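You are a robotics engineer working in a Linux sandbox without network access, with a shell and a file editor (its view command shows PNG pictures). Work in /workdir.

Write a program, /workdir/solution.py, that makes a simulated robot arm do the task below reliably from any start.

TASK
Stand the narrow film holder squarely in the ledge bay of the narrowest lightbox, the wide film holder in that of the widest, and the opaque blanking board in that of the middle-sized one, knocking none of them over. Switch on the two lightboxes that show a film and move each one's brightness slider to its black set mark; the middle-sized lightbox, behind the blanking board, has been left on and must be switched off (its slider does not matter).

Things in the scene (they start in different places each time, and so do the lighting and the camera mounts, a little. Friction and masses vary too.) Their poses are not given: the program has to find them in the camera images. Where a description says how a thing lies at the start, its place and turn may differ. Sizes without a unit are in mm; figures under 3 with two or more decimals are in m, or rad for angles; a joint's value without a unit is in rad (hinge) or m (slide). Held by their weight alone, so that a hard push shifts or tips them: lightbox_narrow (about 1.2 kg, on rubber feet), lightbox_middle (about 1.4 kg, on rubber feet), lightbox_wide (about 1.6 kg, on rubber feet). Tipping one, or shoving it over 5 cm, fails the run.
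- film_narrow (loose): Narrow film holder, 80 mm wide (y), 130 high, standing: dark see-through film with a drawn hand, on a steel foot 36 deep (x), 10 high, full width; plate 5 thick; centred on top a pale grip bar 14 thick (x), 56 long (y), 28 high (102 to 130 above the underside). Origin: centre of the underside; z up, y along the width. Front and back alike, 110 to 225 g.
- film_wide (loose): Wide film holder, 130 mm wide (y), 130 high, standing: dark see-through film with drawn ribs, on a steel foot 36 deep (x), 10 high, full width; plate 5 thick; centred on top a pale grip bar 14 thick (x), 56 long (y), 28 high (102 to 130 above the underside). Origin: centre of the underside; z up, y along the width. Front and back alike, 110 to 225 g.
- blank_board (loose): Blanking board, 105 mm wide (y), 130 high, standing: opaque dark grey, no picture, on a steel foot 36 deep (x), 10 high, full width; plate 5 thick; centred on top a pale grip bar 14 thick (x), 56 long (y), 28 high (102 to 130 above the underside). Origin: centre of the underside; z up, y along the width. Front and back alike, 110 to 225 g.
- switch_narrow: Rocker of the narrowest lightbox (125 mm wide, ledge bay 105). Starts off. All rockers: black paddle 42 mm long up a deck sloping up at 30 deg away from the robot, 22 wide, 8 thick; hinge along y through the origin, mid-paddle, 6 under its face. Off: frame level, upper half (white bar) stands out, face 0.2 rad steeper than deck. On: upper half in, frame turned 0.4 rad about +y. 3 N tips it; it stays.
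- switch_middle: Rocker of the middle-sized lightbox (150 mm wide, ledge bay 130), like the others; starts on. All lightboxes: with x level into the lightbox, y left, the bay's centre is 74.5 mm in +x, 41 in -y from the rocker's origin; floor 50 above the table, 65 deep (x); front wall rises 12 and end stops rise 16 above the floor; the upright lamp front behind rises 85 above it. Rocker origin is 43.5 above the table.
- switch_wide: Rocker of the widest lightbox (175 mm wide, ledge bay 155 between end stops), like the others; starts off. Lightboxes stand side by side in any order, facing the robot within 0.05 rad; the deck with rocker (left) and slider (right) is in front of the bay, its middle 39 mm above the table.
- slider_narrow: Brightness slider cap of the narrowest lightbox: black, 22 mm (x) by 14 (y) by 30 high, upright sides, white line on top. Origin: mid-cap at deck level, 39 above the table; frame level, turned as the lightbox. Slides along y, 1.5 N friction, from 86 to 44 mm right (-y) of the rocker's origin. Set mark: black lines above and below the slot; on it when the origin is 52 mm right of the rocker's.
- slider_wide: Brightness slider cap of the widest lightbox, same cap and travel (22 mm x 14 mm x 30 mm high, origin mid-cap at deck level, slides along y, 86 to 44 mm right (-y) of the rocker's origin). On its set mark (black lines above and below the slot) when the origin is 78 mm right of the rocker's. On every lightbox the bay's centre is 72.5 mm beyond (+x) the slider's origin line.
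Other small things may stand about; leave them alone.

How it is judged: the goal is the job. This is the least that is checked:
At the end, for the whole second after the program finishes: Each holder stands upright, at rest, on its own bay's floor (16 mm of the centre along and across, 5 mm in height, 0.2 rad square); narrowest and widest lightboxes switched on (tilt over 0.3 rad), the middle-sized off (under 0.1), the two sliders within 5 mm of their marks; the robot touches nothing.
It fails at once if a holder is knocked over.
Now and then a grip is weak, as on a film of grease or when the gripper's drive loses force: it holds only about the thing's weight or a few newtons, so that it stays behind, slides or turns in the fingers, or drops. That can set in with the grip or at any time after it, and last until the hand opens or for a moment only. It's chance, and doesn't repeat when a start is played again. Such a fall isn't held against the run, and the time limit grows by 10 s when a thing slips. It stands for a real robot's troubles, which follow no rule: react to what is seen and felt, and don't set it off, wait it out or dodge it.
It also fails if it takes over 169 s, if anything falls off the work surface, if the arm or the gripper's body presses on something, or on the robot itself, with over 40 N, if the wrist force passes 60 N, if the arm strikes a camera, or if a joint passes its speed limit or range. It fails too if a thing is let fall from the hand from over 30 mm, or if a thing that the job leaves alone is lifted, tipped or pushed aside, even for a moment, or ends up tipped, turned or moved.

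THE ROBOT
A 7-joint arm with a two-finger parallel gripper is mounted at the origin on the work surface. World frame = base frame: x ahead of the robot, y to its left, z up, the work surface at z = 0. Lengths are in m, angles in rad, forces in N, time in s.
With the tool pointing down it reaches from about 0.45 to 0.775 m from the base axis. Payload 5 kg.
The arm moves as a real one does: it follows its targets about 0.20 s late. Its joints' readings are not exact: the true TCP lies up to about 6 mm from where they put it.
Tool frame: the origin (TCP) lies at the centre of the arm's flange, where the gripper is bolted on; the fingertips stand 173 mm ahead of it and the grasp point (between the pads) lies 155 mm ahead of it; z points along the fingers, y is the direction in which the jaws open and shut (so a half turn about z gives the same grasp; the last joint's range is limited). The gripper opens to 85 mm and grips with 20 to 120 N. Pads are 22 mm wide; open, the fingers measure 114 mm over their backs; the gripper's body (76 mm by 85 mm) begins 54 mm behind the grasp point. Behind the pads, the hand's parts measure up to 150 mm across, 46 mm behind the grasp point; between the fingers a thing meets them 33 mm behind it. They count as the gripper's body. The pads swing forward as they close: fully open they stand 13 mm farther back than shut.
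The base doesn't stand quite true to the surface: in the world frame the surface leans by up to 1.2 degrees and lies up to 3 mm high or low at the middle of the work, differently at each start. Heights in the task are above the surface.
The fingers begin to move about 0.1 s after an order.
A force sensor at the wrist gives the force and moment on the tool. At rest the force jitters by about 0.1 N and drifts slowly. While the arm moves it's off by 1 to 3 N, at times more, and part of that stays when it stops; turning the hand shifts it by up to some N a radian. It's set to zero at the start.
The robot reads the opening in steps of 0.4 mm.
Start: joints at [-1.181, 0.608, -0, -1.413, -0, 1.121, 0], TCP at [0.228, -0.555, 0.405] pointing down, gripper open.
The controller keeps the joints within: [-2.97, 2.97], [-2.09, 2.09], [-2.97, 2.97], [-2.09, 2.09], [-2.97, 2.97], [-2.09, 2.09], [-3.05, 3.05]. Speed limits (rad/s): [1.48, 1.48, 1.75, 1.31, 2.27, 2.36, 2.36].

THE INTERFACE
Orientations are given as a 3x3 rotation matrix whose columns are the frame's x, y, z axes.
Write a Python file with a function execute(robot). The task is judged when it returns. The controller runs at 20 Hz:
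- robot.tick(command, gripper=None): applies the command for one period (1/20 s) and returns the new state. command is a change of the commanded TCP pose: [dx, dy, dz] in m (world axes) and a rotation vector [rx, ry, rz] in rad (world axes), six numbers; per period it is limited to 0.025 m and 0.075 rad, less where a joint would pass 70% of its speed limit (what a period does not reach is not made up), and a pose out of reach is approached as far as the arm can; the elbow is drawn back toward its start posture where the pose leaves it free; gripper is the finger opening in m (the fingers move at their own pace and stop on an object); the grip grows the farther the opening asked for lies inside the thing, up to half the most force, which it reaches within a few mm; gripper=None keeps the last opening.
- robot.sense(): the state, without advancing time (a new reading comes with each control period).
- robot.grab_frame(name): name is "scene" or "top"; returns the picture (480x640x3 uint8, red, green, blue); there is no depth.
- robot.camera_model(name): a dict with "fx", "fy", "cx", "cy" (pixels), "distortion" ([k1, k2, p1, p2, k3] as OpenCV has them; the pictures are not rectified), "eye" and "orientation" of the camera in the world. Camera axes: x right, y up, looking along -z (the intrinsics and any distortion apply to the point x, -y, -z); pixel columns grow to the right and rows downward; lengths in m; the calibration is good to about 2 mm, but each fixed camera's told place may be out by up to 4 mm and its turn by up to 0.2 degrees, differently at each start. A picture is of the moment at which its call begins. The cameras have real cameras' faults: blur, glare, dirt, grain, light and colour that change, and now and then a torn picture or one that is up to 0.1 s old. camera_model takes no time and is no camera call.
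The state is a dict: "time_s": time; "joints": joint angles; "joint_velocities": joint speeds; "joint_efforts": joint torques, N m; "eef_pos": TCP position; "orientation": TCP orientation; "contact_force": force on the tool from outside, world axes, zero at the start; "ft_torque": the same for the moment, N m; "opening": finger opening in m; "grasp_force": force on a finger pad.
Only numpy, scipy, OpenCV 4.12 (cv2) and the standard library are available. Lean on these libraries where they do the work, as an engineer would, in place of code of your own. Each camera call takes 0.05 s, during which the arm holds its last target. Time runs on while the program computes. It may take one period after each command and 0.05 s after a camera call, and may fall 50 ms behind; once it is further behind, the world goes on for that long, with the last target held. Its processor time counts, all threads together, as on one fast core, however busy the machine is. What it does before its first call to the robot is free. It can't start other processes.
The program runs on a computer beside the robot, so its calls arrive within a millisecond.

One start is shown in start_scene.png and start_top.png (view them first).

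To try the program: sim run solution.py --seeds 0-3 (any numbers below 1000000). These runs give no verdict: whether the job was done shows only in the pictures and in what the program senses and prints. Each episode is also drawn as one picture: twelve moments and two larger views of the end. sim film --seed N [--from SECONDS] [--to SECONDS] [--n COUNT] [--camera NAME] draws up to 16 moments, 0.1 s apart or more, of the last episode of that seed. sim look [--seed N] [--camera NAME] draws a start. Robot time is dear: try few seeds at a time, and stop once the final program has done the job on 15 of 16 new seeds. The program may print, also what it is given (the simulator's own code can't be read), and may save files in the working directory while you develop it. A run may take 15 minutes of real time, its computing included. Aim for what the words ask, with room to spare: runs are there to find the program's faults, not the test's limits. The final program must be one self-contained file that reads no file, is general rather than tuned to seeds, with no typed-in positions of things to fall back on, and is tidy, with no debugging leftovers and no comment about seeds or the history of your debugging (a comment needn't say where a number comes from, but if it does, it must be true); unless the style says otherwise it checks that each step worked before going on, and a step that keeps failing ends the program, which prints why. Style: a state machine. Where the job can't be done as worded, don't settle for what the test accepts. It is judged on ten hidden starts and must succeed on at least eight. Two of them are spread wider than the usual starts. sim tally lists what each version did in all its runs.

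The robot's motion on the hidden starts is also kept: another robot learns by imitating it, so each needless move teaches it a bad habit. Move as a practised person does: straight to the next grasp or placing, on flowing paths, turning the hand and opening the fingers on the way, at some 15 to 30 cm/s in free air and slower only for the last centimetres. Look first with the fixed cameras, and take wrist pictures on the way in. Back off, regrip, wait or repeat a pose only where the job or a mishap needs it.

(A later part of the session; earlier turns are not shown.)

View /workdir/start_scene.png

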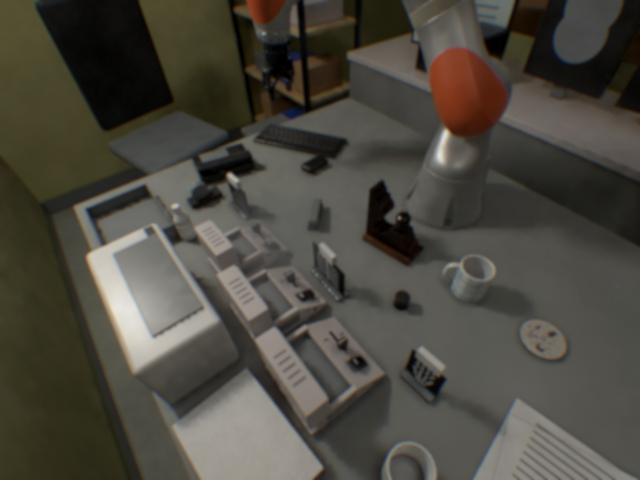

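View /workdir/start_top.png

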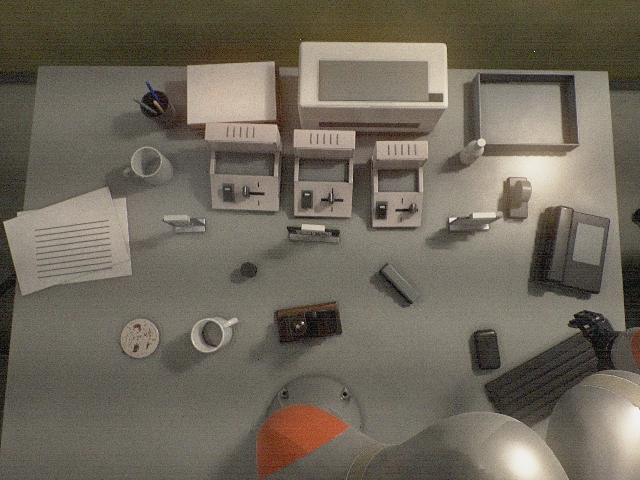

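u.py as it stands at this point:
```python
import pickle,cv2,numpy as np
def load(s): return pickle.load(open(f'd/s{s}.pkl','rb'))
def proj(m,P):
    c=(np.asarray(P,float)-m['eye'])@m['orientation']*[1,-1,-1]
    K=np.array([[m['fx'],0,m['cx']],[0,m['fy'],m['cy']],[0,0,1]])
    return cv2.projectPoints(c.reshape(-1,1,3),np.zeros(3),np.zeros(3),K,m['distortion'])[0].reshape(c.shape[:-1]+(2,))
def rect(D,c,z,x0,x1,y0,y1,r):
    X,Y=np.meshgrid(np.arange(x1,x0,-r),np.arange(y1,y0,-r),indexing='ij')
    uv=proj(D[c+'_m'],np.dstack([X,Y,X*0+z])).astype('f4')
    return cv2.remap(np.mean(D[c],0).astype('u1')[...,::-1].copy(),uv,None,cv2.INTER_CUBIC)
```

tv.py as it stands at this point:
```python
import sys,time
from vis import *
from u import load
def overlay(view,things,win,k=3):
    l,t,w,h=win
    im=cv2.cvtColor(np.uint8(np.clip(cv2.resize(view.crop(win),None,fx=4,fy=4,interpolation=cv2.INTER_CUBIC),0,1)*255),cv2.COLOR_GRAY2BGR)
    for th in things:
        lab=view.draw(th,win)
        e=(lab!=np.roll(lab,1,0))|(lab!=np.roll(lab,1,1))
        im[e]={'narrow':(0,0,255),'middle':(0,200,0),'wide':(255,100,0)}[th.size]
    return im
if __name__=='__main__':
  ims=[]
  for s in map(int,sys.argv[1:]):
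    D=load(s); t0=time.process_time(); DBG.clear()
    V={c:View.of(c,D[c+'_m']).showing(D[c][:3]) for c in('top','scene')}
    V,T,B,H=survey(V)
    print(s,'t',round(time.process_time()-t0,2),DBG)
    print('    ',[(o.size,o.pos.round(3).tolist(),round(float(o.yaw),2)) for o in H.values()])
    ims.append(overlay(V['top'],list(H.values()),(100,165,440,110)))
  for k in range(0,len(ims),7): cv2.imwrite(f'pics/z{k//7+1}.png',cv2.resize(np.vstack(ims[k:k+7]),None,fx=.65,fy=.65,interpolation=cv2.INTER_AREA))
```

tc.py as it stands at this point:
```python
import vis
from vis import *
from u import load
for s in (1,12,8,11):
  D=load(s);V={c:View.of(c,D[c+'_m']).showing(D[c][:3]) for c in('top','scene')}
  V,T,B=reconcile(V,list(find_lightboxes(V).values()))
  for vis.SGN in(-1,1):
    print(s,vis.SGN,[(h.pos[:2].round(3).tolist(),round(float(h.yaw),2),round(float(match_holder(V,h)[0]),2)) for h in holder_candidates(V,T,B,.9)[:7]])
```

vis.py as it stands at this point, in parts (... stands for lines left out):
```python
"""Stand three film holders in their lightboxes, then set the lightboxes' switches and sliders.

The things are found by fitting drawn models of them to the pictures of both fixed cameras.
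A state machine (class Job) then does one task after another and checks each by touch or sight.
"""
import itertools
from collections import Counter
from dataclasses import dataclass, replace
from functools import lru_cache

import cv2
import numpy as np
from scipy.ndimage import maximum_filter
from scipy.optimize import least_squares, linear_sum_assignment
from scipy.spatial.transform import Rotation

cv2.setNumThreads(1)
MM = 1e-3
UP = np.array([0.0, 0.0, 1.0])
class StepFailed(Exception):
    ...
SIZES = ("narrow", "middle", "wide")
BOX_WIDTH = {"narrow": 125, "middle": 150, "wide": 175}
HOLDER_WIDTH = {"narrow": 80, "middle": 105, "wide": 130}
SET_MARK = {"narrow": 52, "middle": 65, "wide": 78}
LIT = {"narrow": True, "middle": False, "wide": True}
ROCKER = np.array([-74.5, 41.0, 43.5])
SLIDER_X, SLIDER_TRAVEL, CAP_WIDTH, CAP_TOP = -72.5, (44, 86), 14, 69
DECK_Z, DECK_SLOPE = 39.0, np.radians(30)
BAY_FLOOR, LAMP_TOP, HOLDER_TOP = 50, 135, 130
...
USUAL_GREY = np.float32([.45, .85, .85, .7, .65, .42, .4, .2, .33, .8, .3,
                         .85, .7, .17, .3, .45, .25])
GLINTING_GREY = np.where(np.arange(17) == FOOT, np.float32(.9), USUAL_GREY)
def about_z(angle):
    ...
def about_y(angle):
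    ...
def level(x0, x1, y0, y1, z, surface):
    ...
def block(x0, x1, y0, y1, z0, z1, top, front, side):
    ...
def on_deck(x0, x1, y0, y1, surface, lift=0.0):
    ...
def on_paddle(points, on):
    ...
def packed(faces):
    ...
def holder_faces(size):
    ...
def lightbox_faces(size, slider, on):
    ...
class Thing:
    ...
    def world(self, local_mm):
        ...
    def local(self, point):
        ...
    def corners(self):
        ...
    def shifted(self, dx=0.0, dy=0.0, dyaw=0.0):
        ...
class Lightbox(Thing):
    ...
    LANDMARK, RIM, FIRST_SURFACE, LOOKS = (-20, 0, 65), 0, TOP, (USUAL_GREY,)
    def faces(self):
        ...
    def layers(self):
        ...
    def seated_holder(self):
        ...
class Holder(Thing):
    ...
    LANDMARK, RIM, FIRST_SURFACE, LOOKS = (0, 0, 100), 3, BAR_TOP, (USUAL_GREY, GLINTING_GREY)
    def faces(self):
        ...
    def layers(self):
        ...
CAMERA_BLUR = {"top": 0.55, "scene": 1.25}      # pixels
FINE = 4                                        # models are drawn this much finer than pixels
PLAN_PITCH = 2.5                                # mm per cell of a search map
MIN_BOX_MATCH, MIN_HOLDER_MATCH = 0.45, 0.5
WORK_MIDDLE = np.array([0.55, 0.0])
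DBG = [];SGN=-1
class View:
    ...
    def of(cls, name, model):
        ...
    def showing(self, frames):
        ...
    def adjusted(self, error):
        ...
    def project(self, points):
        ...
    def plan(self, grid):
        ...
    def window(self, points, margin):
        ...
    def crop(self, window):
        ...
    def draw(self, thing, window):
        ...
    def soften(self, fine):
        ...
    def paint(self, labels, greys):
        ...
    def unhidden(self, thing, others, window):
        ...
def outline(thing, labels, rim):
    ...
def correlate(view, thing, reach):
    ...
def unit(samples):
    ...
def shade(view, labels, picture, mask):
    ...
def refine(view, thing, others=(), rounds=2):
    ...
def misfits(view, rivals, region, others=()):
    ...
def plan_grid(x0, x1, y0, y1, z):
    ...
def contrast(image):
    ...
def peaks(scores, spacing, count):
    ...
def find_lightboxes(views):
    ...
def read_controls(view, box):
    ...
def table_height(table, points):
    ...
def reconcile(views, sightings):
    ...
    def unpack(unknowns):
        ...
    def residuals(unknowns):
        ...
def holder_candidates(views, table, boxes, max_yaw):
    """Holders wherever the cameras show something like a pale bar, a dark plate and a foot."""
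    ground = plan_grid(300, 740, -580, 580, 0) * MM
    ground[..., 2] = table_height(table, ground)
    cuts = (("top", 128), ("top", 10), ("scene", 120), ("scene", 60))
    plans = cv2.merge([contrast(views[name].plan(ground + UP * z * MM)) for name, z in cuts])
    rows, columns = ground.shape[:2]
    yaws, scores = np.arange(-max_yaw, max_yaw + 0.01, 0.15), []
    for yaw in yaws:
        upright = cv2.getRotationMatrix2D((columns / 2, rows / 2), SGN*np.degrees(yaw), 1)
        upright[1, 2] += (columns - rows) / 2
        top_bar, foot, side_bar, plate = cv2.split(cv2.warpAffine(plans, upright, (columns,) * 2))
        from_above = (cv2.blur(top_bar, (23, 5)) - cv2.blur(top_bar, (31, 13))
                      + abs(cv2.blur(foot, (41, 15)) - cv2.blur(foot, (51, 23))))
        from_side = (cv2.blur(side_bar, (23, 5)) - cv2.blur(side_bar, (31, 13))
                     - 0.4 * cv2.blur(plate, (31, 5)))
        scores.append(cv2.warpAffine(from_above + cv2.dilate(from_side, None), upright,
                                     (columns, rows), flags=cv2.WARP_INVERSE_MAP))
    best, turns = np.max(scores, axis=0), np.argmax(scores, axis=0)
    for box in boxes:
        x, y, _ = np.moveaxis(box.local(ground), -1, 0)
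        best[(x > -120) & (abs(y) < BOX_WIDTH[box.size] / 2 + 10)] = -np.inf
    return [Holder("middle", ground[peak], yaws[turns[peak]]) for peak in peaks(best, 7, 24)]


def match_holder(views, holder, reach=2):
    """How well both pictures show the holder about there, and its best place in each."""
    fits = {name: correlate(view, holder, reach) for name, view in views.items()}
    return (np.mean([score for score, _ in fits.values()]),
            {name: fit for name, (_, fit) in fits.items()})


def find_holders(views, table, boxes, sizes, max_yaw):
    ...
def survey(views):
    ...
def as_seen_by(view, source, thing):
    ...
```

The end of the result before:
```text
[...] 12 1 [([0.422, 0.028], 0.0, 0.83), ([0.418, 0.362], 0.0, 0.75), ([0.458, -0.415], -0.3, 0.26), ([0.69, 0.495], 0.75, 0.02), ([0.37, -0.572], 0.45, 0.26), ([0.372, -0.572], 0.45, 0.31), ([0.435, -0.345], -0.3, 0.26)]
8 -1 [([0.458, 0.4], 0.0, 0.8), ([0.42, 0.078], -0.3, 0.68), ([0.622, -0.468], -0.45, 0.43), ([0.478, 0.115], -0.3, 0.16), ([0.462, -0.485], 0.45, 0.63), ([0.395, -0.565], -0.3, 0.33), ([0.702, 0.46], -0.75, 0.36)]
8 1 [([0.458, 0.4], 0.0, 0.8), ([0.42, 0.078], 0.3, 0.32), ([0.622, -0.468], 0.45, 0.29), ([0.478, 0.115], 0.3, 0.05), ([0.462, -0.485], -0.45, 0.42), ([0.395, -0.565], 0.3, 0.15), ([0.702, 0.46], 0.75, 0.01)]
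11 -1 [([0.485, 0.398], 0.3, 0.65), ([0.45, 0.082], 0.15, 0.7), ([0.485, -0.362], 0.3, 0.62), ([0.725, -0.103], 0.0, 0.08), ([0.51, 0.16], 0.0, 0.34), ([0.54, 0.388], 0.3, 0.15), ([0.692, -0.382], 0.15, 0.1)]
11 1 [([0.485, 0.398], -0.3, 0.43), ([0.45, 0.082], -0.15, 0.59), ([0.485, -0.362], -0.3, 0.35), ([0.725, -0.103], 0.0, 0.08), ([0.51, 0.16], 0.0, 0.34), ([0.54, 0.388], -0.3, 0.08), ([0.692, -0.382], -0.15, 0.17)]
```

```bash
cd /workdir; sed -i 's/SGN\*np.degrees/-np.degrees/; s/;SGN=-1//' vis.py; cat > tc.py <<'E'
from vis import *
from u import load
from tv import overlay
D=load(12);V={c:View.of(c,D[c+'_m']).showing(D[c][:3]) for c in('top','scene')}
V,T,B=reconcile(V,list(find_lightboxes(V).values()))
h=holder_candidates(V,T,B,.9)[2]
ims=[]
for c in V:
  for size in SIZES:
    for r in (2,6):
      s,g=correlate(V[c],replace(h,size=size),r); g2=refine(V[c],g,rounds=3)
      print(c,size,r,round(s,2),g.pos.round(3),g2.pos.round(3),round(g2.yaw,2),round(correlate(V[c],g2,1)[0],2))
E
export OMP_NUM_THREADS=1 OPENBLAS_NUM_THREADS=1; python3 tc.py
```

```text
top narrow 2 0.24 [ 0.46  -0.41   0.003] [ 0.457 -0.406  0.003] 0.29 0.26
top narrow 6 0.66 [ 0.47  -0.415  0.003] [ 0.471 -0.415  0.003] 0.31 0.66
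top middle 2 0.21 [ 0.462 -0.41   0.003] [ 0.46  -0.405  0.003] 0.4 0.3
top middle 6 0.73 [ 0.47  -0.415  0.003] [ 0.47  -0.414  0.003] 0.31 0.73
top wide 2 0.29 [ 0.462 -0.41   0.003] [ 0.467 -0.409  0.003] 0.33 0.77
top wide 6 0.79 [ 0.467 -0.408  0.003] [ 0.468 -0.408  0.003] 0.32 0.8
scene narrow 2 0.6 [ 0.468 -0.409  0.003] [ 0.468 -0.402  0.003] 0.34 0.64
scene narrow 6 0.67 [ 0.464 -0.387  0.003] [ 0.465 -0.39   0.003] 0.34 0.66
scene middle 2 0.66 [ 0.468 -0.409  0.003] [ 0.469 -0.401  0.003] 0.33 0.68
scene middle 6 0.69 [ 0.467 -0.395  0.003] [ 0.469 -0.4    0.003] 0.32 0.68
scene wide 2 0.68 [ 0.468 -0.409  0.003] [ 0.469 -0.404  0.003] 0.25 0.72
scene wide 6 0.68 [ 0.47  -0.404  0.003] [ 0.47  -0.404  0.003] 0.25 0.71
```

```bash
cd /workdir; python3 - <<'E'
t=open('vis.py').read()
a=t.index('def match_holder'); b=t.index('    kept = []')
t=t[:a]+'''def match_holder(views, holder, reach):
    """How well both pictures show the holder about there, and its best place in each.

    Either camera may be dazzled, so each in turn leads the search.
    """
    matches = []
    for lead, follow in itertools.permutations(views):
        score, first = correlate(views[lead], holder, reach)
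        other_score, second = correlate(views[follow], first, 2)
        matches.append(((score + other_score) / 2, {lead: first, follow: second}))
    return max(matches, key=lambda match: match[0])


def find_holders(views, table, boxes, sizes, max_yaw):
    """The holders that stand on the table, as each camera sees them: {size: {camera: Holder}}."""
    matches = [match_holder(views, holder, 4)
               for holder in holder_candidates(views, table, boxes, max_yaw)]
    matches.sort(key=lambda match: -match[0])
    matches += [match_holder(views, replace(seen["top"], size=size), 2)
                for _, seen in matches[:5] for size in ("narrow", "wide")]
'''+t[b:]
t=t.replace('peaks(best, 7, 24)','peaks(best, 7, 15)')
open('vis.py','w').write(t)
E
export OMP_NUM_THREADS=1 OPENBLAS_NUM_THREADS=1; python3 tv.py $(seq 0 13)
```

View /workdir/pics/z2.png

```text
0 t 0.96 [[0.7, 0.84, 0.73], -1.48, 1.83, -1.3, (0.8, [1.1, 1.4, 14.0]), 0.83, 0.77, 0.75, 0.48, [[0.46, 0.38, 0.0], [0.38, 0.0, 0.47], [0.0, 1.16, 1.24]], (1.0, [1.3, -1.1, 14.0])]
     [('wide', [0.45, -0.029, 0.001], -0.38), ('middle', [0.529, -0.436, -0.005], -0.0), ('narrow', [0.438, 0.414, 0.007], 0.23)]
1 t 0.9 [[0.78, 0.89, 0.9], -1.79, 1.07, -1.94, (1.7, [-0.7, 0.5, -7.9]), 0.87, 0.76, 0.71, 0.54, [[0.0, 0.03, 0.59], [1.83, 1.35, 0.0], [0.0, 0.9, 0.88]], (2.2, [-0.7, -3.9, -5.4])]
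     [('middle', [0.422, -0.064, 0.0], 0.15), ('wide', [0.564, 0.406, -0.003], 0.33), ('narrow', [0.482, -0.474, 0.002], -0.62)]
2 t 0.9 [[0.64, 0.65, 0.73], -1.1, 1.33, -1.32, (0.5, [-0.3, -0.3, 13.9]), 0.79, 0.79, 0.78, 0.41, [[0.0, 0.3, 0.42], [1.45, 1.03, 0.0], [0.88, 0.0, 0.58]], (1.3, [-0.3, -1.3, 15.0])]
     [('narrow', [0.565, -0.431, -0.007], 0.39), ('wide', [0.389, 0.161, 0.002], 0.06), ('middle', [0.439, 0.306, 0.004], -0.21)]
3 t 0.78 [[0.78, 0.71, 0.75], -1.11, 1.71, -1.2, (0.3, [-0.3, -1.7, 6.5]), 0.84, 0.84, 0.77, 0.52, [[0.13, 0.0, 0.19], [2.28, 1.67, 0.0], [0.0, 1.2, 1.26]], (1.5, [-0.5, 6.2, 6.3])]
     [('middle', [0.475, -0.487, -0.004], 0.32), ('wide', [0.428, 0.053, -0.001], -0.2), ('narrow', [0.526, 0.414, 0.002], -0.13)]
4 t 0.8 [[0.72, 0.75, 0.72], -1.52, 1.64, -0.82, (0.7, [0.1, 0.8, -3.6]), 0.86, 0.81, 0.75, 0.53, [[2.03, 1.48, 0.0], [0.0, 1.0, 1.07], [0.15, 0.0, 0.4]], (1.4, [0.2, -3.1, 0.1])]
     [('wide', [0.419, 0.047, 0.001], 0.41), ('narrow', [0.521, 0.433, 0.0], 0.16), ('middle', [0.536, -0.399, 0.0], 0.19)]
5 t 0.79 [[0.81, 0.75, 0.81], -1.98, 0.56, -1.16, (0.8, [-0.1, -0.4, 15.8]), 0.88, 0.82, 0.81, 0.48, [[1.96, 1.11, 0.0], [0.0, 0.63, 0.77], [1.12, 0.0, 1.01]], (1.0, [-0.2, 3.6, 14.1])]
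     [('wide', [0.418, 0.054, 0.0], -0.13), ('narrow', [0.529, -0.347, -0.005], -0.23), ('middle', [0.49, 0.314, 0.004], 0.08)]
6 t 0.81 [[0.87, 0.82, 0.72], -1.12, 1.21, -0.86, (0.2, [-0.5, -0.9, -0.2]), 0.86, 0.83, 0.68, 0.41, [[0.0, 0.21, 0.24], [1.38, 0.96, 0.0], [0.15, 0.0, 0.2]], (0.6, [-0.4, -2.4, 1.3])]
     [('narrow', [0.432, -0.054, -0.0], -0.53), ('wide', [0.498, 0.299, 0.0], -0.17), ('middle', [0.479, -0.465, -0.001], -0.01)]
7 t 0.8 [[0.74, 0.76, 0.76], -1.53, 1.98, -1.57, (0.6, [0.3, 1.9, 10.9]), 0.84, 0.83, 0.8, 0.4, [[0.0, 0.74, 0.93], [0.2, 0.0, 0.55], [1.75, 1.4, 0.0]], (0.6, [0.1, 8.7, 10.8])]
     [('narrow', [0.442, -0.092, -0.002], 0.24), ('middle', [0.514, -0.359, -0.004], -0.11), ('wide', [0.548, 0.401, 0.004], -0.07)]
8 t 0.78 [[0.83, 0.83, 0.85], -1.81, 1.35, -1.48, (0.2, [-0.5, -0.7, 0.3]), 0.88, 0.69, 0.64, 0.48, [[0.0, 1.05, 1.2], [0.43, 0.0, 0.42], [0.71, 0.43, 0.0]], (2.5, [-0.6, -1.6, -3.4])]
     [('narrow', [0.457, 0.4, -0.002], -0.02), ('middle', [0.419, 0.078, -0.001], -0.29), ('wide', [0.464, -0.485, 0.001], 0.36)]
9 t 1.01 [[0.8, 0.74, 0.76], -1.44, 1.14, -0.91, (0.9, [0.2, -0.3, 1.3]), 0.82, 0.81, 0.76, 0.45, [[0.21, 0.0, 0.33], [0.0, 1.7, 1.91], [1.75, 1.18, 0.0]], (1.0, [0.1, -4.0, 0.6])]
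     [('middle', [0.533, -0.382, -0.0], 0.31), ('narrow', [0.422, 0.115, 0.001], 0.52), ('wide', [0.461, 0.316, 0.001], 0.02)]
10 t 0.9 [[0.81, 0.81, 0.86], -1.53, 2.05, -1.47, (0.4, [-0.4, -0.5, 3.9]), 0.9, 0.8, 0.75, 0.51, [[0.0, 1.39, 1.68], [1.22, 0.0, 1.03], [0.94, 0.72, 0.0]], (0.6, [-0.4, -0.6, 5.2])]
     [('narrow', [0.478, 0.062, -0.0], 0.02), ('middle', [0.531, 0.407, 0.002], -0.06), ('wide', [0.56, -0.4, -0.003], -0.28)]
11 t 0.93 [[0.75, 0.84, 0.87], -1.34, 1.12, -1.87, (0.1, [-0.4, -0.7, -2.3]), 0.74, 0.73, 0.71, 0.46, [[2.24, 1.74, 0.0], [0.45, 0.0, 0.01], [0.0, 0.69, 0.87]], (0.8, [-0.7, 5.9, -2.7])]
     [('wide', [0.487, 0.398, -0.002], 0.29), ('middle', [0.448, 0.085, -0.002], 0.19), ('narrow', [0.485, -0.351, -0.0], 0.35)]
12 t 0.76 [[0.73, 0.69, 0.78], -1.49, 0.77, -0.89, (1.3, [0.7, 1.5, -5.9]), 0.85, 0.82, 0.73, 0.49, [[0.98, 0.0, 0.71], [0.0, 1.61, 1.68], [1.33, 0.78, 0.0]], (1.4, [0.3, 17.6, -8.0])]
     [('middle', [0.423, 0.029, -0.002], -0.05), ('narrow', [0.42, 0.365, -0.005], 0.0), ('wide', [0.468, -0.408, 0.002], 0.32)]
13 t 0.89 [[0.76, 0.66, 0.74], -1.71, 1.02, -1.11, (1.4, [0.1, 0.9, 6.5]), 0.82, 0.82, 0.77, 0.39, [[1.58, 0.0, 0.99], [0.0, 1.27, 1.42], [1.06, 0.9, 0.0]], (1.3, [0.3, -1.5, 7.3])]
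     [('middle', [0.455, 0.072, 0.001], 0.09), ('narrow', [0.51, 0.33, 0.003], -0.29), ('wide', [0.484, -0.396, -0.003], -0.11)]
```

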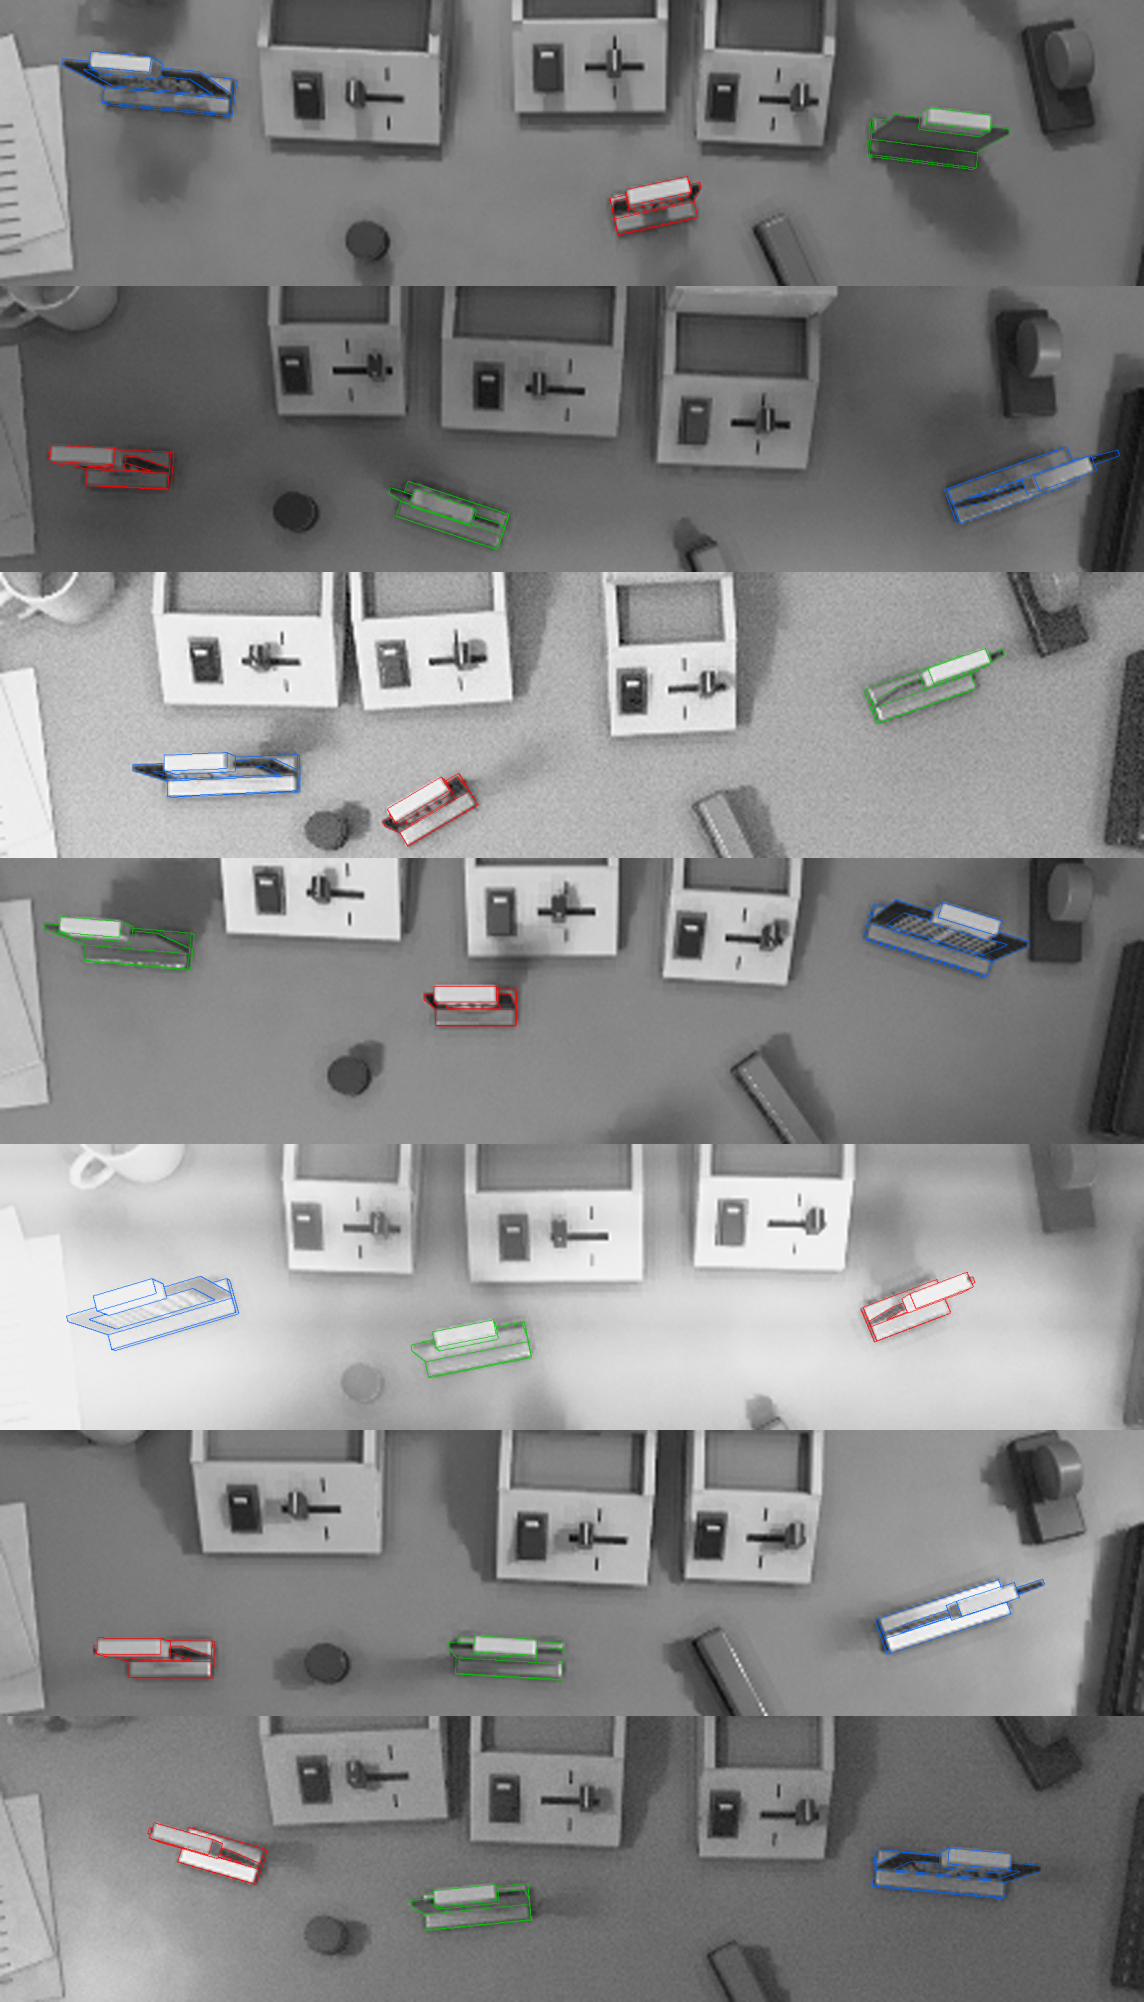

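```bash
cd /workdir; cat > mot.py <<'E'


def inspect_lightbox(views, box):
    """The lightbox as it is now, and the holder found in its bay (or None)."""
    top = views["top"]
    box = refine(top, box, [box.seated_holder()])
    box = read_controls(top, box)
    score, seen = match_holder(views, box.seated_holder(), 7)
    holder = refine(top, seen["top"], rounds=3)
    DBG.append(round(float(score), 2))
    return box, holder if score > MIN_HOLDER_MATCH else None


# ----------------------------------------------------------------------------------------------
# Moving. A pose is the fingertips' x, y, z, the hand's yaw, and its forward tilt.
# ----------------------------------------------------------------------------------------------
PERIOD = 0.05
TIP_AHEAD, WRIST_BEHIND_TIP, NEAREST_WRIST = 0.173, 0.299, 0.425
POSE_SCALE = np.array([1, 1, 1, 0.22, 0.35])    # metres of path that a radian counts for
FREE_SPEED, NEAR_SPEED, FEEL_SPEED = 0.28, 0.10, 0.025
ACCELERATION = 0.9
WRIST_TURN_LIMIT = 2.85


@dataclass
class Waypoint:
    """A pose, the speed and finger opening on the way to it, and how widely to round it."""
    pose: np.ndarray
    speed: float = FREE_SPEED
    rounding: tuple = (0.0, 0.0)                # path length before and after
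    opening: float = None


def pose_at(point, yaw, tilt=0.0):
    return np.array([*point, yaw, tilt])


def orientation(pose):
    return about_y(-pose[4]) @ about_z(pose[3]) @ np.diag([1.0, -1.0, -1.0])


def advanced(pose, distance):
    """The pose moved along the fingers."""
    return pose + pose_at(orientation(pose)[:, 2] * distance, 0.0)


def drawn_back(pose, z):
    """The pose moved back along the fingers until they are at a height."""
    return advanced(pose, (pose[2] - z) / np.cos(pose[4]))


def rounded_path(start, waypoints):
    """Poses a millimetre apart along a path with rounded corners, and each one's leg."""
    corners = np.array([start] + [w.pose for w in waypoints]) * POSE_SCALE
    legs = np.diff(corners, axis=0)
    lengths = np.linalg.norm(legs, axis=1) + 1e-9
    cuts = np.array([(0.0, 0.0)] + [w.rounding for w in waypoints[:-1]] + [(0.0, 0.0)])
    share = np.maximum(lengths, cuts[:-1, 1] + cuts[1:, 0])
    t = np.linspace(0, 1, 25)[:, None]
    points, owners = [corners[:1]], [[0]]
    for i in range(1, len(waypoints)):
        enter = corners[i] - legs[i - 1] * cuts[i, 0] / share[i - 1]
        leave = corners[i] + legs[i] * cuts[i, 1] / share[i]
        points.append((1 - t) ** 2 * enter + 2 * t * (1 - t) * corners[i] + t ** 2 * leave)
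        owners.append(np.where(t[:, 0] < 0.75, i - 1, i))
    points, owners = np.vstack(points + [corners[-1:]]), np.hstack(owners + [[len(legs) - 1]])
    along = np.append(0, np.cumsum(np.linalg.norm(np.diff(points, axis=0), axis=1) + 1e-9))
    even = np.linspace(0, along[-1], max(5, int(along[-1] / MM)))
    path = np.column_stack([np.interp(even, along, column) for column in points.T])
    return path / POSE_SCALE, owners[np.searchsorted(along, even).clip(max=len(owners) - 1)]


def timed_path(start, waypoints):
    """A pose and its leg for every control period, within the speed and acceleration limits."""
    path, legs = rounded_path(start, waypoints)
    steps = np.diff(path * POSE_SCALE, axis=0)
    pitch = np.linalg.norm(steps, axis=1).mean() + 1e-9
    bend = uniform_filter1d(np.linalg.norm(np.diff(steps, axis=0), axis=1), 7) / pitch ** 2
    square = np.array([w.speed for w in waypoints])[legs] ** 2
    square = np.pad(np.minimum(square[1:-1], ACCELERATION / (abs(bend) + 1e-9)), 1)
    gain = 2 * ACCELERATION * pitch * np.arange(len(path))
    square = np.minimum.accumulate(square - gain) + gain
    square = np.minimum.accumulate((square + gain)[::-1])[::-1] - gain
    speed = np.sqrt(square.clip(0))
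    times = np.append(0, np.cumsum(2 * pitch / (speed[1:] + speed[:-1])))
    ticks = np.arange(PERIOD, times[-1] + PERIOD, PERIOD)
    poses = np.column_stack([np.interp(ticks, times, column) for column in path.T])
    return zip(poses, legs[np.searchsorted(times, ticks).clip(max=len(legs) - 1)])


class Hand:
    """Moves the fingertips along flowing paths, and feels."""

    def __init__(self, robot):
        self.robot, self.state = robot, robot.sense()
        self.target = self.state["eef_pos"], self.state["orientation"]
        x_axis = self.state["orientation"][:, 0]
        self.pose = pose_at(self.tip, np.arctan2(x_axis[1], x_axis[0]))

    @property
    def tip(self):
        return self.state["eef_pos"] + TIP_AHEAD * self.state["orientation"][:, 2]

    @property
    def force(self):
        return self.state["contact_force"]

    @property
    def opening(self):
        return self.state["opening"]

    def step(self, pose=None, opening=None):
        self.pose = self.pose if pose is None else pose
        axes = orientation(self.pose)
        flange = self.pose[:3] - TIP_AHEAD * axes[:, 2]
        swing = Rotation.from_matrix(axes @ self.target[1].T).as_rotvec()
        self.state = self.robot.tick([*(flange - self.target[0]), *swing], opening)
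        self.target = flange, axes

    def follow(self, waypoints, stop=lambda: False):
        """Run along a path until the arm has caught up. True if stop() ended it first."""
        for pose, leg in timed_path(self.pose, waypoints):
            self.step(pose, waypoints[leg].opening)
            if stop():
                return True
        for _ in range(10):
            if np.linalg.norm(self.tip - self.pose[:3]) < 1 * MM:
                break
            self.step()
            if stop():
                return True
        return False

    def halt(self):
        """Take back the part of the command that the arm has not yet followed."""
        self.step(pose_at(self.tip, *self.pose[3:]))

    def set_fingers(self, opening, done):
        """Order an opening and wait for done(). False if it does not come."""
        for _ in range(30):
            self.step(opening=opening)
            if done():
                return True
        return False


class Touch:
    """Tells when the hand, below some height, meets a force against its fingers' direction."""

    def __init__(self, hand, below, threshold):
        self.hand, self.below, self.threshold = hand, below, threshold
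        self.recent = deque(maxlen=3)

    def push(self):
        return -self.hand.force @ self.hand.state["orientation"][:, 2]

    def __call__(self):
        if self.hand.tip[2] > self.below or not self.recent:
            self.recent.append(self.push())
        return self.push() - np.median(self.recent) > self.threshold


# ----------------------------------------------------------------------------------------------
# Planning. Heights are in mm above the table.
# ----------------------------------------------------------------------------------------------
GRIP_HEIGHT = 96                # of the fingertips on a holder
CLEAR_HEIGHT = 205              # the fingertips pass over everything
HOP_HEIGHT = 100                # the fingertips pass over the decks
CARRY_HEIGHTS = (95, 160, 210)  # of a holder's foot: over the decks, loose holders, seated holders
BAR_THICKNESS, BAR_OPENING, CAP_OPENING = 14 * MM, 46 * MM, 32 * MM
MAX_TILT = np.radians(22)


def obstacles(boxes, holders, goal):
    """What a holder bound for a bay must pass over: (thing, x0, x1, y0, y1, height) with margins."""
    found = []
    for box in boxes:
        w = BOX_WIDTH[box.size] / 2 + 12
        found.append((box, 22, 100, -w, w, LAMP_TOP + 20))
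        if box is not goal:
            found.append((box, -120, 30, -w, w, CAP_TOP + 8))
    for side in (-1, 1):
        end = max(boxes, key=lambda box: side * box.pos[1])
        span = sorted(side * (BOX_WIDTH[end.size] / 2 + np.array([20, 400])))
        found.append((end, -45, 200, *span, LAMP_TOP + 10))     # unknown things beside the row
    for holder in holders:
        w = HOLDER_WIDTH[holder.size] / 2 + 18
        found.append((holder, -36, 36, -w, w, HOLDER_TOP + 18))
    return found


def plan_carry(holder, box, boxes, others):
    """The shortest free way from a holder's place to over its bay, for a hand of yaw zero."""
    w = HOLDER_WIDTH[holder.size] / 2
    rim = np.array([complex(x, y) for x in (-18, 18) for y in np.linspace(-w, w, 6)]) * MM
    start = pose_at(holder.pos, holder.yaw)
    end = pose_at(box.world((0, 0, BAY_FLOOR + 20)), box.yaw)
    hurdles = obstacles(boxes, others, box)
    routes = []
    for height, lead in itertools.product(CARRY_HEIGHTS, (None, 60, 100, 140, 180)):
        z = max(height * MM + max(holder.pos[2], box.pos[2]) - (holder.box is not None) * BAY_FLOOR * MM,
                start[2] + 30 * MM)
        route = [Waypoint(drawn_back(start, z), rounding=(0.04, 0.05))]
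        if lead:
            gate = drawn_back(pose_at(box.world((-lead, 0, 0)), box.yaw), z)
            route.append(Waypoint(gate, rounding=(0.12, 0.7 * lead * MM)))
        route += [Waypoint(drawn_back(end, z), rounding=(0.035, z - end[2] - 5 * MM)), Waypoint(end)]
        path = rounded_path(start, route)[0]
        length, path = len(path), path[::8]
        feet = (path[:, :1] + 1j * path[:, 1:2]) + np.exp(1j * path[:, 3:4]) * rim
        feet = np.dstack([feet.real, feet.imag, np.broadcast_to(path[:, 2:3], feet.shape)])
        clashes = np.sum(np.hypot(path[:, 0], path[:, 1]) < min(0.41, np.hypot(*start[:2]) - 0.005))
        for thing, x0, x1, y0, y1, top in hurdles:
            x, y, up = np.moveaxis(thing.local(feet), -1, 0)
            clashes += np.sum((x > x0) & (x < x1) & (y > y0) & (y < y1) & (up < top))
        routes.append((clashes, length + height, route))
    _, cost, route = min(routes, key=lambda route: route[:2])
    return cost * MM, route


def holder_order(start, boxes, holders):
    """The order of the holders that makes for the least travel."""
    @lru_cache(maxsize=None)
    def carry_cost(size, seated):
        others = [boxes[s].seated_holder() if s in seated else holders[s] for s in SIZES if s != size]
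        return plan_carry(holders[size], boxes[size], list(boxes.values()), others)[0]

    def cost(order):
        froms = [start] + [boxes[size].pos for size in order]
        return sum(np.linalg.norm(holders[size].pos - at) + carry_cost(size, frozenset(order[:i]))
                   for i, (size, at) in enumerate(zip(order, froms)))

    return min(itertools.permutations(SIZES), key=cost)


def deck_tilt(point):
    """The most forward tilt that leaves the wrist within reach."""
    nearest_x = np.sqrt(max(NEAREST_WRIST ** 2 - point[1] ** 2, 0))
    return np.arcsin(np.clip((point[0] - nearest_x) / WRIST_BEHIND_TIP, 0, np.sin(MAX_TILT)))


def rocker_pose(box):
    """Where the shut fingers, 22 mm long at the tip, are when the rocker has tipped."""
    on = LIT[box.size]
    edge = box.world(on_paddle((21 if on else -13, 0, 6), on))
    pose = pose_at(edge, box.yaw, deck_tilt(edge - (10 * MM, 0, 0)))
    pose[:3] -= 11 * MM * orientation(pose)[:, 0]
    return pose


def slider_pose(box, slider):
    point = box.world((SLIDER_X + 2, ROCKER[1] - slider, DECK_Z + 14))
    return pose_at(point, box.yaw, deck_tilt(point))


def control_order(start, boxes, tasks):
    """The shortest round of rockers and sliders; the wide box's slider starts beside its rocker."""
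    spots = {(kind, size): (rocker_pose(boxes[size]) if kind == "switch"
                            else slider_pose(boxes[size], boxes[size].slider))[:3]
             for kind, size in tasks}

    def cost(order):
        wide = [kind for kind, size in order if size == "wide"]
        legs = np.diff([start] + [spots[task] for task in order], axis=0)
        return np.linalg.norm(legs, axis=1).sum() + (wide == ["slide", "switch"])

    return list(min(itertools.permutations(tasks), key=cost))


# ----------------------------------------------------------------------------------------------
# The state machine
# ----------------------------------------------------------------------------------------------
class Job:
    """Each state is a method that does one step, checks it and returns the next state."""

    def __init__(self, robot):
        self.robot, self.hand = robot, Hand(robot)
        self.views = {name: View.of(name, robot.camera_model(name)) for name in CAMERA_BLUR}
        self.table = self.boxes = self.holders = self.size = None
        self.tasks = []
        self.at_deck = False
        self.offset = np.zeros(3)
        self.tries = Counter()

    def run(self):
        state = self.look
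        while state:
            self.say(state.__name__)
            state = state()

    def say(self, text):
        print(f"{self.hand.state['time_s']:5.1f} s  {text} {self.size}")

    def pictures(self):
        return {name: view.showing([self.robot.grab_frame(name) for _ in range(3)])
                for name, view in self.views.items()}

    def height(self, mm, pose):
        return table_height(self.table, pose) + mm * MM

    def way_to(self, entry, opening, at_deck=False):
        """Waypoints that leave the hand's place and come down along the fingers to a pose."""
        here = self.hand.pose
        if at_deck and self.at_deck:
            ends = [drawn_back(pose, self.height(HOP_HEIGHT, pose)) for pose in (here, entry)]
            low, high = sorted((here[1], entry[1]))
            front = min(box.pos[0] - 70 * MM for box in self.boxes.values()
                        if low - 0.12 < box.pos[1] < high + 0.12)
            for end in ends:
                end[0] = min(end[0], front)
            way = [Waypoint(ends[0], rounding=(0.028, 0.03)),
                   Waypoint(ends[1], rounding=(0.03, 0.02), opening=opening)]
        else:
            leave, arrive = (drawn_back(pose, self.height(CLEAR_HEIGHT, pose)) for pose in (here, entry))
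            way = [Waypoint(leave, rounding=(0.04, 0.05))] if leave[2] > here[2] + 0.01 else []
            leave = leave if way else here
            middle = (leave + arrive) / 2
            if np.hypot(*middle[:2]) < NEAREST_WRIST + 0.02:
                middle[:2] *= (NEAREST_WRIST + 0.09) / np.hypot(*middle[:2])
                way.append(Waypoint(middle, rounding=(0.3, 0.3), opening=opening))
            way.append(Waypoint(arrive, rounding=(0.08, 0.055), opening=opening))
        self.at_deck = at_deck
        return way + [Waypoint(entry, opening=opening)]

    def look(self):
        self.views, self.table, self.boxes, self.holders = survey(self.pictures())
        order = holder_order(self.hand.tip, self.boxes, self.holders)
        self.tasks = [("pick", size) for size in order]
        controls = [("switch", size) for size in SIZES] + [("slide", s) for s in SIZES if LIT[s]]
        self.tasks += control_order(self.boxes[order[-1]].pos, self.boxes, controls)
        return self.next_task

    def next_task(self):
        if not self.tasks:
            return self.inspect
        kind, self.size = self.tasks.pop(0)
        return getattr(self, kind)

    def pick(self):
        hand, holder, box = self.hand, self.holders[self.size], self.boxes[self.size]

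        def effort(turn):
            wrist = max(abs(np.arctan2(t.pos[1], t.pos[0]) - t.yaw - turn) for t in (holder, box))
            return abs(holder.yaw + turn - hand.pose[3]) + 10 * max(0, wrist - WRIST_TURN_LIMIT) * 50

        turn = min((-np.pi / 2, np.pi / 2), key=effort)
        others = [other for other in self.holders.values() if other is not holder]
        self.route = plan_carry(holder, box, list(self.boxes.values()), others)[1]
        for waypoint in self.route:
            waypoint.pose = waypoint.pose + pose_at(UP * GRIP_HEIGHT * MM, turn)
        grip = pose_at(holder.world((0, 0, GRIP_HEIGHT)), holder.yaw + turn)
        hand.follow(self.way_to(advanced(grip, -30 * MM), BAR_OPENING) + [Waypoint(grip, NEAR_SPEED)])
        hand.set_fingers(0.0, lambda: hand.state["grasp_force"] > 25 or hand.opening < 8 * MM)
        return self.place

    def place(self):
        hand, box = self.hand, self.boxes[self.size]
        over = self.route[-1].pose
        floor = advanced(over, 20 * MM)
        route = self.route + [Waypoint(advanced(floor, -8 * MM), NEAR_SPEED),
                              Waypoint(advanced(floor, 12 * MM), FEEL_SPEED)]
        touch = Touch(hand, over[2], 5)
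        lost = lambda: hand.opening < 9 * MM
        hand.follow(route, lambda: lost() or (np.linalg.norm(hand.tip[:2] - over[:2]) < 0.03 and touch()))
        if lost():
            self.say("LOST")
            hand.halt()
            for _ in range(20): hand.step()
            return None
        self.say(f"contact {(hand.tip - floor[:3]) / MM}")
        hand.halt()
        hand.set_fingers(40 * MM, lambda: hand.opening > 28 * MM)
        self.holders[self.size] = box.seated_holder()
        return self.next_task

    def switch(self):
        hand, pressed = self.hand, rocker_pose(self.boxes[self.size])
        entry = advanced(pressed, -25 * MM)
        route = self.way_to(entry, 0.0, True) + [Waypoint(advanced(pressed, -12 * MM), NEAR_SPEED),
                                                 Waypoint(advanced(pressed, 10 * MM), FEEL_SPEED)]
        touch = Touch(hand, entry[2] - 5 * MM, 9)
        hand.follow(route, lambda: np.linalg.norm(hand.tip - pressed[:3]) < 0.04 and touch())
        self.say(f"contact {(hand.tip - pressed[:3]) / MM}")
        hand.halt()
        return self.next_task

    def slide(self):
        hand, box = self.hand, self.boxes[self.size]
        around = slider_pose(box, box.slider)
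        hand.follow(self.way_to(advanced(around, -22 * MM), CAP_OPENING, True)
                    + [Waypoint(around, NEAR_SPEED)])
        left = about_z(box.yaw)[:, 1]
        hand.step()
        rest, miss = hand.force @ left, 0.0
        for opening in np.arange(CAP_OPENING, 8 * MM, -1.5 * MM):
            hand.step(opening=max(opening, 13 * MM))
            push = hand.force @ left - rest
            if abs(push) > 0.7 and not miss:
                miss = np.sign(push) * (hand.opening - CAP_WIDTH * MM) / 2
        self.say(f"miss {miss / MM} {box.slider}")
        goal = around + pose_at(left * ((box.slider - SET_MARK[self.size]) * MM + miss), 0)
        hand.follow([Waypoint(goal, NEAR_SPEED)])
        hand.set_fingers(26 * MM, lambda: hand.opening > 20 * MM)
        return self.next_task

    def inspect(self):
        hand = self.hand
        side = np.sign(hand.pose[1])
        end = max(self.boxes.values(), key=lambda box: side * box.pos[1])
        lookout = pose_at(end.world((-170, side * 110, 170)), hand.pose[3])
        hand.follow([Waypoint(drawn_back(hand.pose, lookout[2] - 0.03), rounding=(0.06, 0.08)), Waypoint(lookout)])
        views = self.pictures()
        for size in SIZES:
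            DBG.clear()
            box, holder = inspect_lightbox(views, self.boxes[size])
            print(size, ((box.pos - self.boxes[size].pos) / MM).round(1), box.on, box.slider, DBG,
                  holder and (box.local(holder.pos).round(1), round(holder.yaw - box.yaw, 3)))


def execute(robot):
    Job(robot).run()
E
sed -i 's/from collections import Counter/from collections import Counter, deque/; s/import maximum_filter/import maximum_filter, uniform_filter1d/' vis.py
cat > wrap.py <<'E'


import pickle, time, traceback
_execute = execute
class _Log:
    def __init__(s, r): s.r=r; s.T=[]; s.F=[]; s.M={}
    def sense(s): return s.r.sense()
    def camera_model(s,n): s.M[n]=s.r.camera_model(n); return s.M[n]
    def grab_frame(s,n):
        f=s.r.grab_frame(n); s.F.append((len(s.T),n,f)); return f
    def tick(s,c,gripper=None):
        st=s.r.tick(c,gripper); s.T.append((np.array(c),gripper,st)); return st
def execute(robot):
    L=_Log(robot)
    try: _execute(L)
    except Exception: print(traceback.format_exc())
    finally:
        fn='d/r%d.pkl'%time.time_ns(); pickle.dump((L.T,L.F,L.M),open(fn,'wb')); print(fn)
E
cat > go.sh <<'E'
#!/bin/bash
cd /workdir
if [ -f solution.py ]; then cat solution.py wrap.py > dev.py; else cat vis.py mot.py wrap.py > dev.py; fi
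sim run dev.py --seeds $1 > run.log 2>&1; cat run.log
python3 - <<'P'
import re,os
for blk in re.split(r'(?m)^(?=seed \d+:)',open('run.log').read()):
    m=re.match(r'seed (\d+)',blk); f=re.search(r'd/r\d{15,}\.pkl',blk)
    if m and f: os.rename(f.group(0),f'd/run{m.group(1)}.pkl')
P
E
chmod +x go.sh
cat > fake.py <<'E'
import sys,numpy as np,importlib,time
from u import load
from scipy.spatial.transform import Rotation as R
m=importlib.import_module(sys.argv[1])
class F:
    def __init__(s,D): s.D=D; s.s=dict(D['s']); s.k=0; s.P=[]
    def sense(s): return s.s
    def camera_model(s,n): return s.D[n+'_m']
    def grab_frame(s,n): s.k+=1; return s.D[n][s.k%6]
    def tick(s,c,g=None):
        s.s=dict(s.s); c=np.array(c); s.s['eef_pos']=s.s['eef_pos']+c[:3]; s.s['orientation']=R.from_rotvec(c[3:]).as_matrix()@s.s['orientation']; s.s['time_s']+=.05
        if g is not None: s.s['opening']=max(g,.014); s.s['grasp_force']=60*(g<.014)
        w=s.s['eef_pos']-.126*s.s['orientation'][:,2]-[0,0,.36]
        s.P.append([np.linalg.norm(c[:3]),np.linalg.norm(c[3:]),np.linalg.norm(w)]); return s.s
for sd in map(int,sys.argv[2:]):
    f=F(load(sd)); t=time.process_time(); m.Job(f).run(); print(np.max(f.P,0),np.min(f.P,0),time.process_time()-t)
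E
cat vis.py mot.py > dev0.py; export OMP_NUM_THREADS=1 OPENBLAS_NUM_THREADS=1; python3 fake.py dev0 1 2 | grep -v next_task
```

```text
  0.0 s  look None
  0.0 s  pick narrow
  2.2 s  place narrow
  5.7 s  contact [ 0.00000000e+00 -1.73472348e-15 -1.20000000e+01] narrow
  5.8 s  pick wide
  8.6 s  place wide
 11.8 s  contact [  0.   0. -12.] wide
 11.9 s  pick middle
 14.3 s  place middle
 17.1 s  contact [  0.   0. -12.] middle
 17.2 s  switch middle
 20.8 s  contact [ 3.74606593e+00  2.77555756e-14 -9.27183855e+00] middle
 20.9 s  slide narrow
 23.3 s  miss 0.0 83.0 narrow
 23.8 s  switch narrow
 25.7 s  contact [ 3.74606593e+00  1.73472348e-14 -9.27183855e+00] narrow
 25.7 s  switch wide
 28.2 s  contact [ 3.74606593e+00  2.77555756e-14 -9.27183855e+00] wide
 28.3 s  slide wide
 30.3 s  miss 0.0 56.0 wide
 30.7 s  inspect wide
narrow [0.3 0.4 0. ] False 82.5 [-1.54, 0.65] (array([ 0.5, -0.1, 50. ]), np.float64(0.011))
middle [ 0.2 -0.2  0. ] True 45.5 [1.78, 0.59] (array([ 5.3,  0.6, 50. ]), np.float64(0.043))
wide [-0.8 -0.8  0. ] False 56.0 [-1.99, 0.64] (array([ 5.2, -1.4, 50. ]), np.float64(-0.026))
[0.01400045 0.05576911 0.70205283] [0.         0.         0.42811752] 1.7779232829999998
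  0.0 s  look None
  0.0 s  pick narrow
  2.2 s  place narrow
  7.4 s  contact [  0.   0. -12.] narrow
  7.5 s  pick middle
  9.4 s  place middle
 12.4 s  contact [ 0.0000000e+00  6.9388939e-15 -1.2000000e+01] middle
 12.5 s  pick wide
 14.8 s  place wide
 18.0 s  contact [  0.   0. -12.] wide
 18.1 s  switch wide
 21.6 s  contact [ 3.74606593  0.         -9.27183855] wide
 21.6 s  slide wide
 23.7 s  miss 0.0 57.5 wide
 24.1 s  switch middle
 26.9 s  contact [ 3.74606593  0.         -9.27183855] middle
 26.9 s  slide narrow
 29.3 s  miss 0.0 76.5 narrow
 29.8 s  switch narrow
 31.7 s  contact [ 3.74606593  0.         -9.27183855] narrow
 31.7 s  inspect narrow
narrow [0.1 0.  0. ] False 76.5 [-1.25, 0.53] (array([13.9, -1.7, 50. ]), np.float64(-0.014))
middle [0.3 0.  0. ] True 82.0 [1.46, 0.58] (array([16.9, -1.2, 50. ]), np.float64(0.008))
wide [ 0.2 -0.2  0. ] False 57.5 [-1.4, 0.64] (array([16.7, -3.2, 50. ]), np.float64(-0.007))
[0.01400058 0.05768956 0.72985168] [0.         0.         0.42082476] 1.6970799109999994
```

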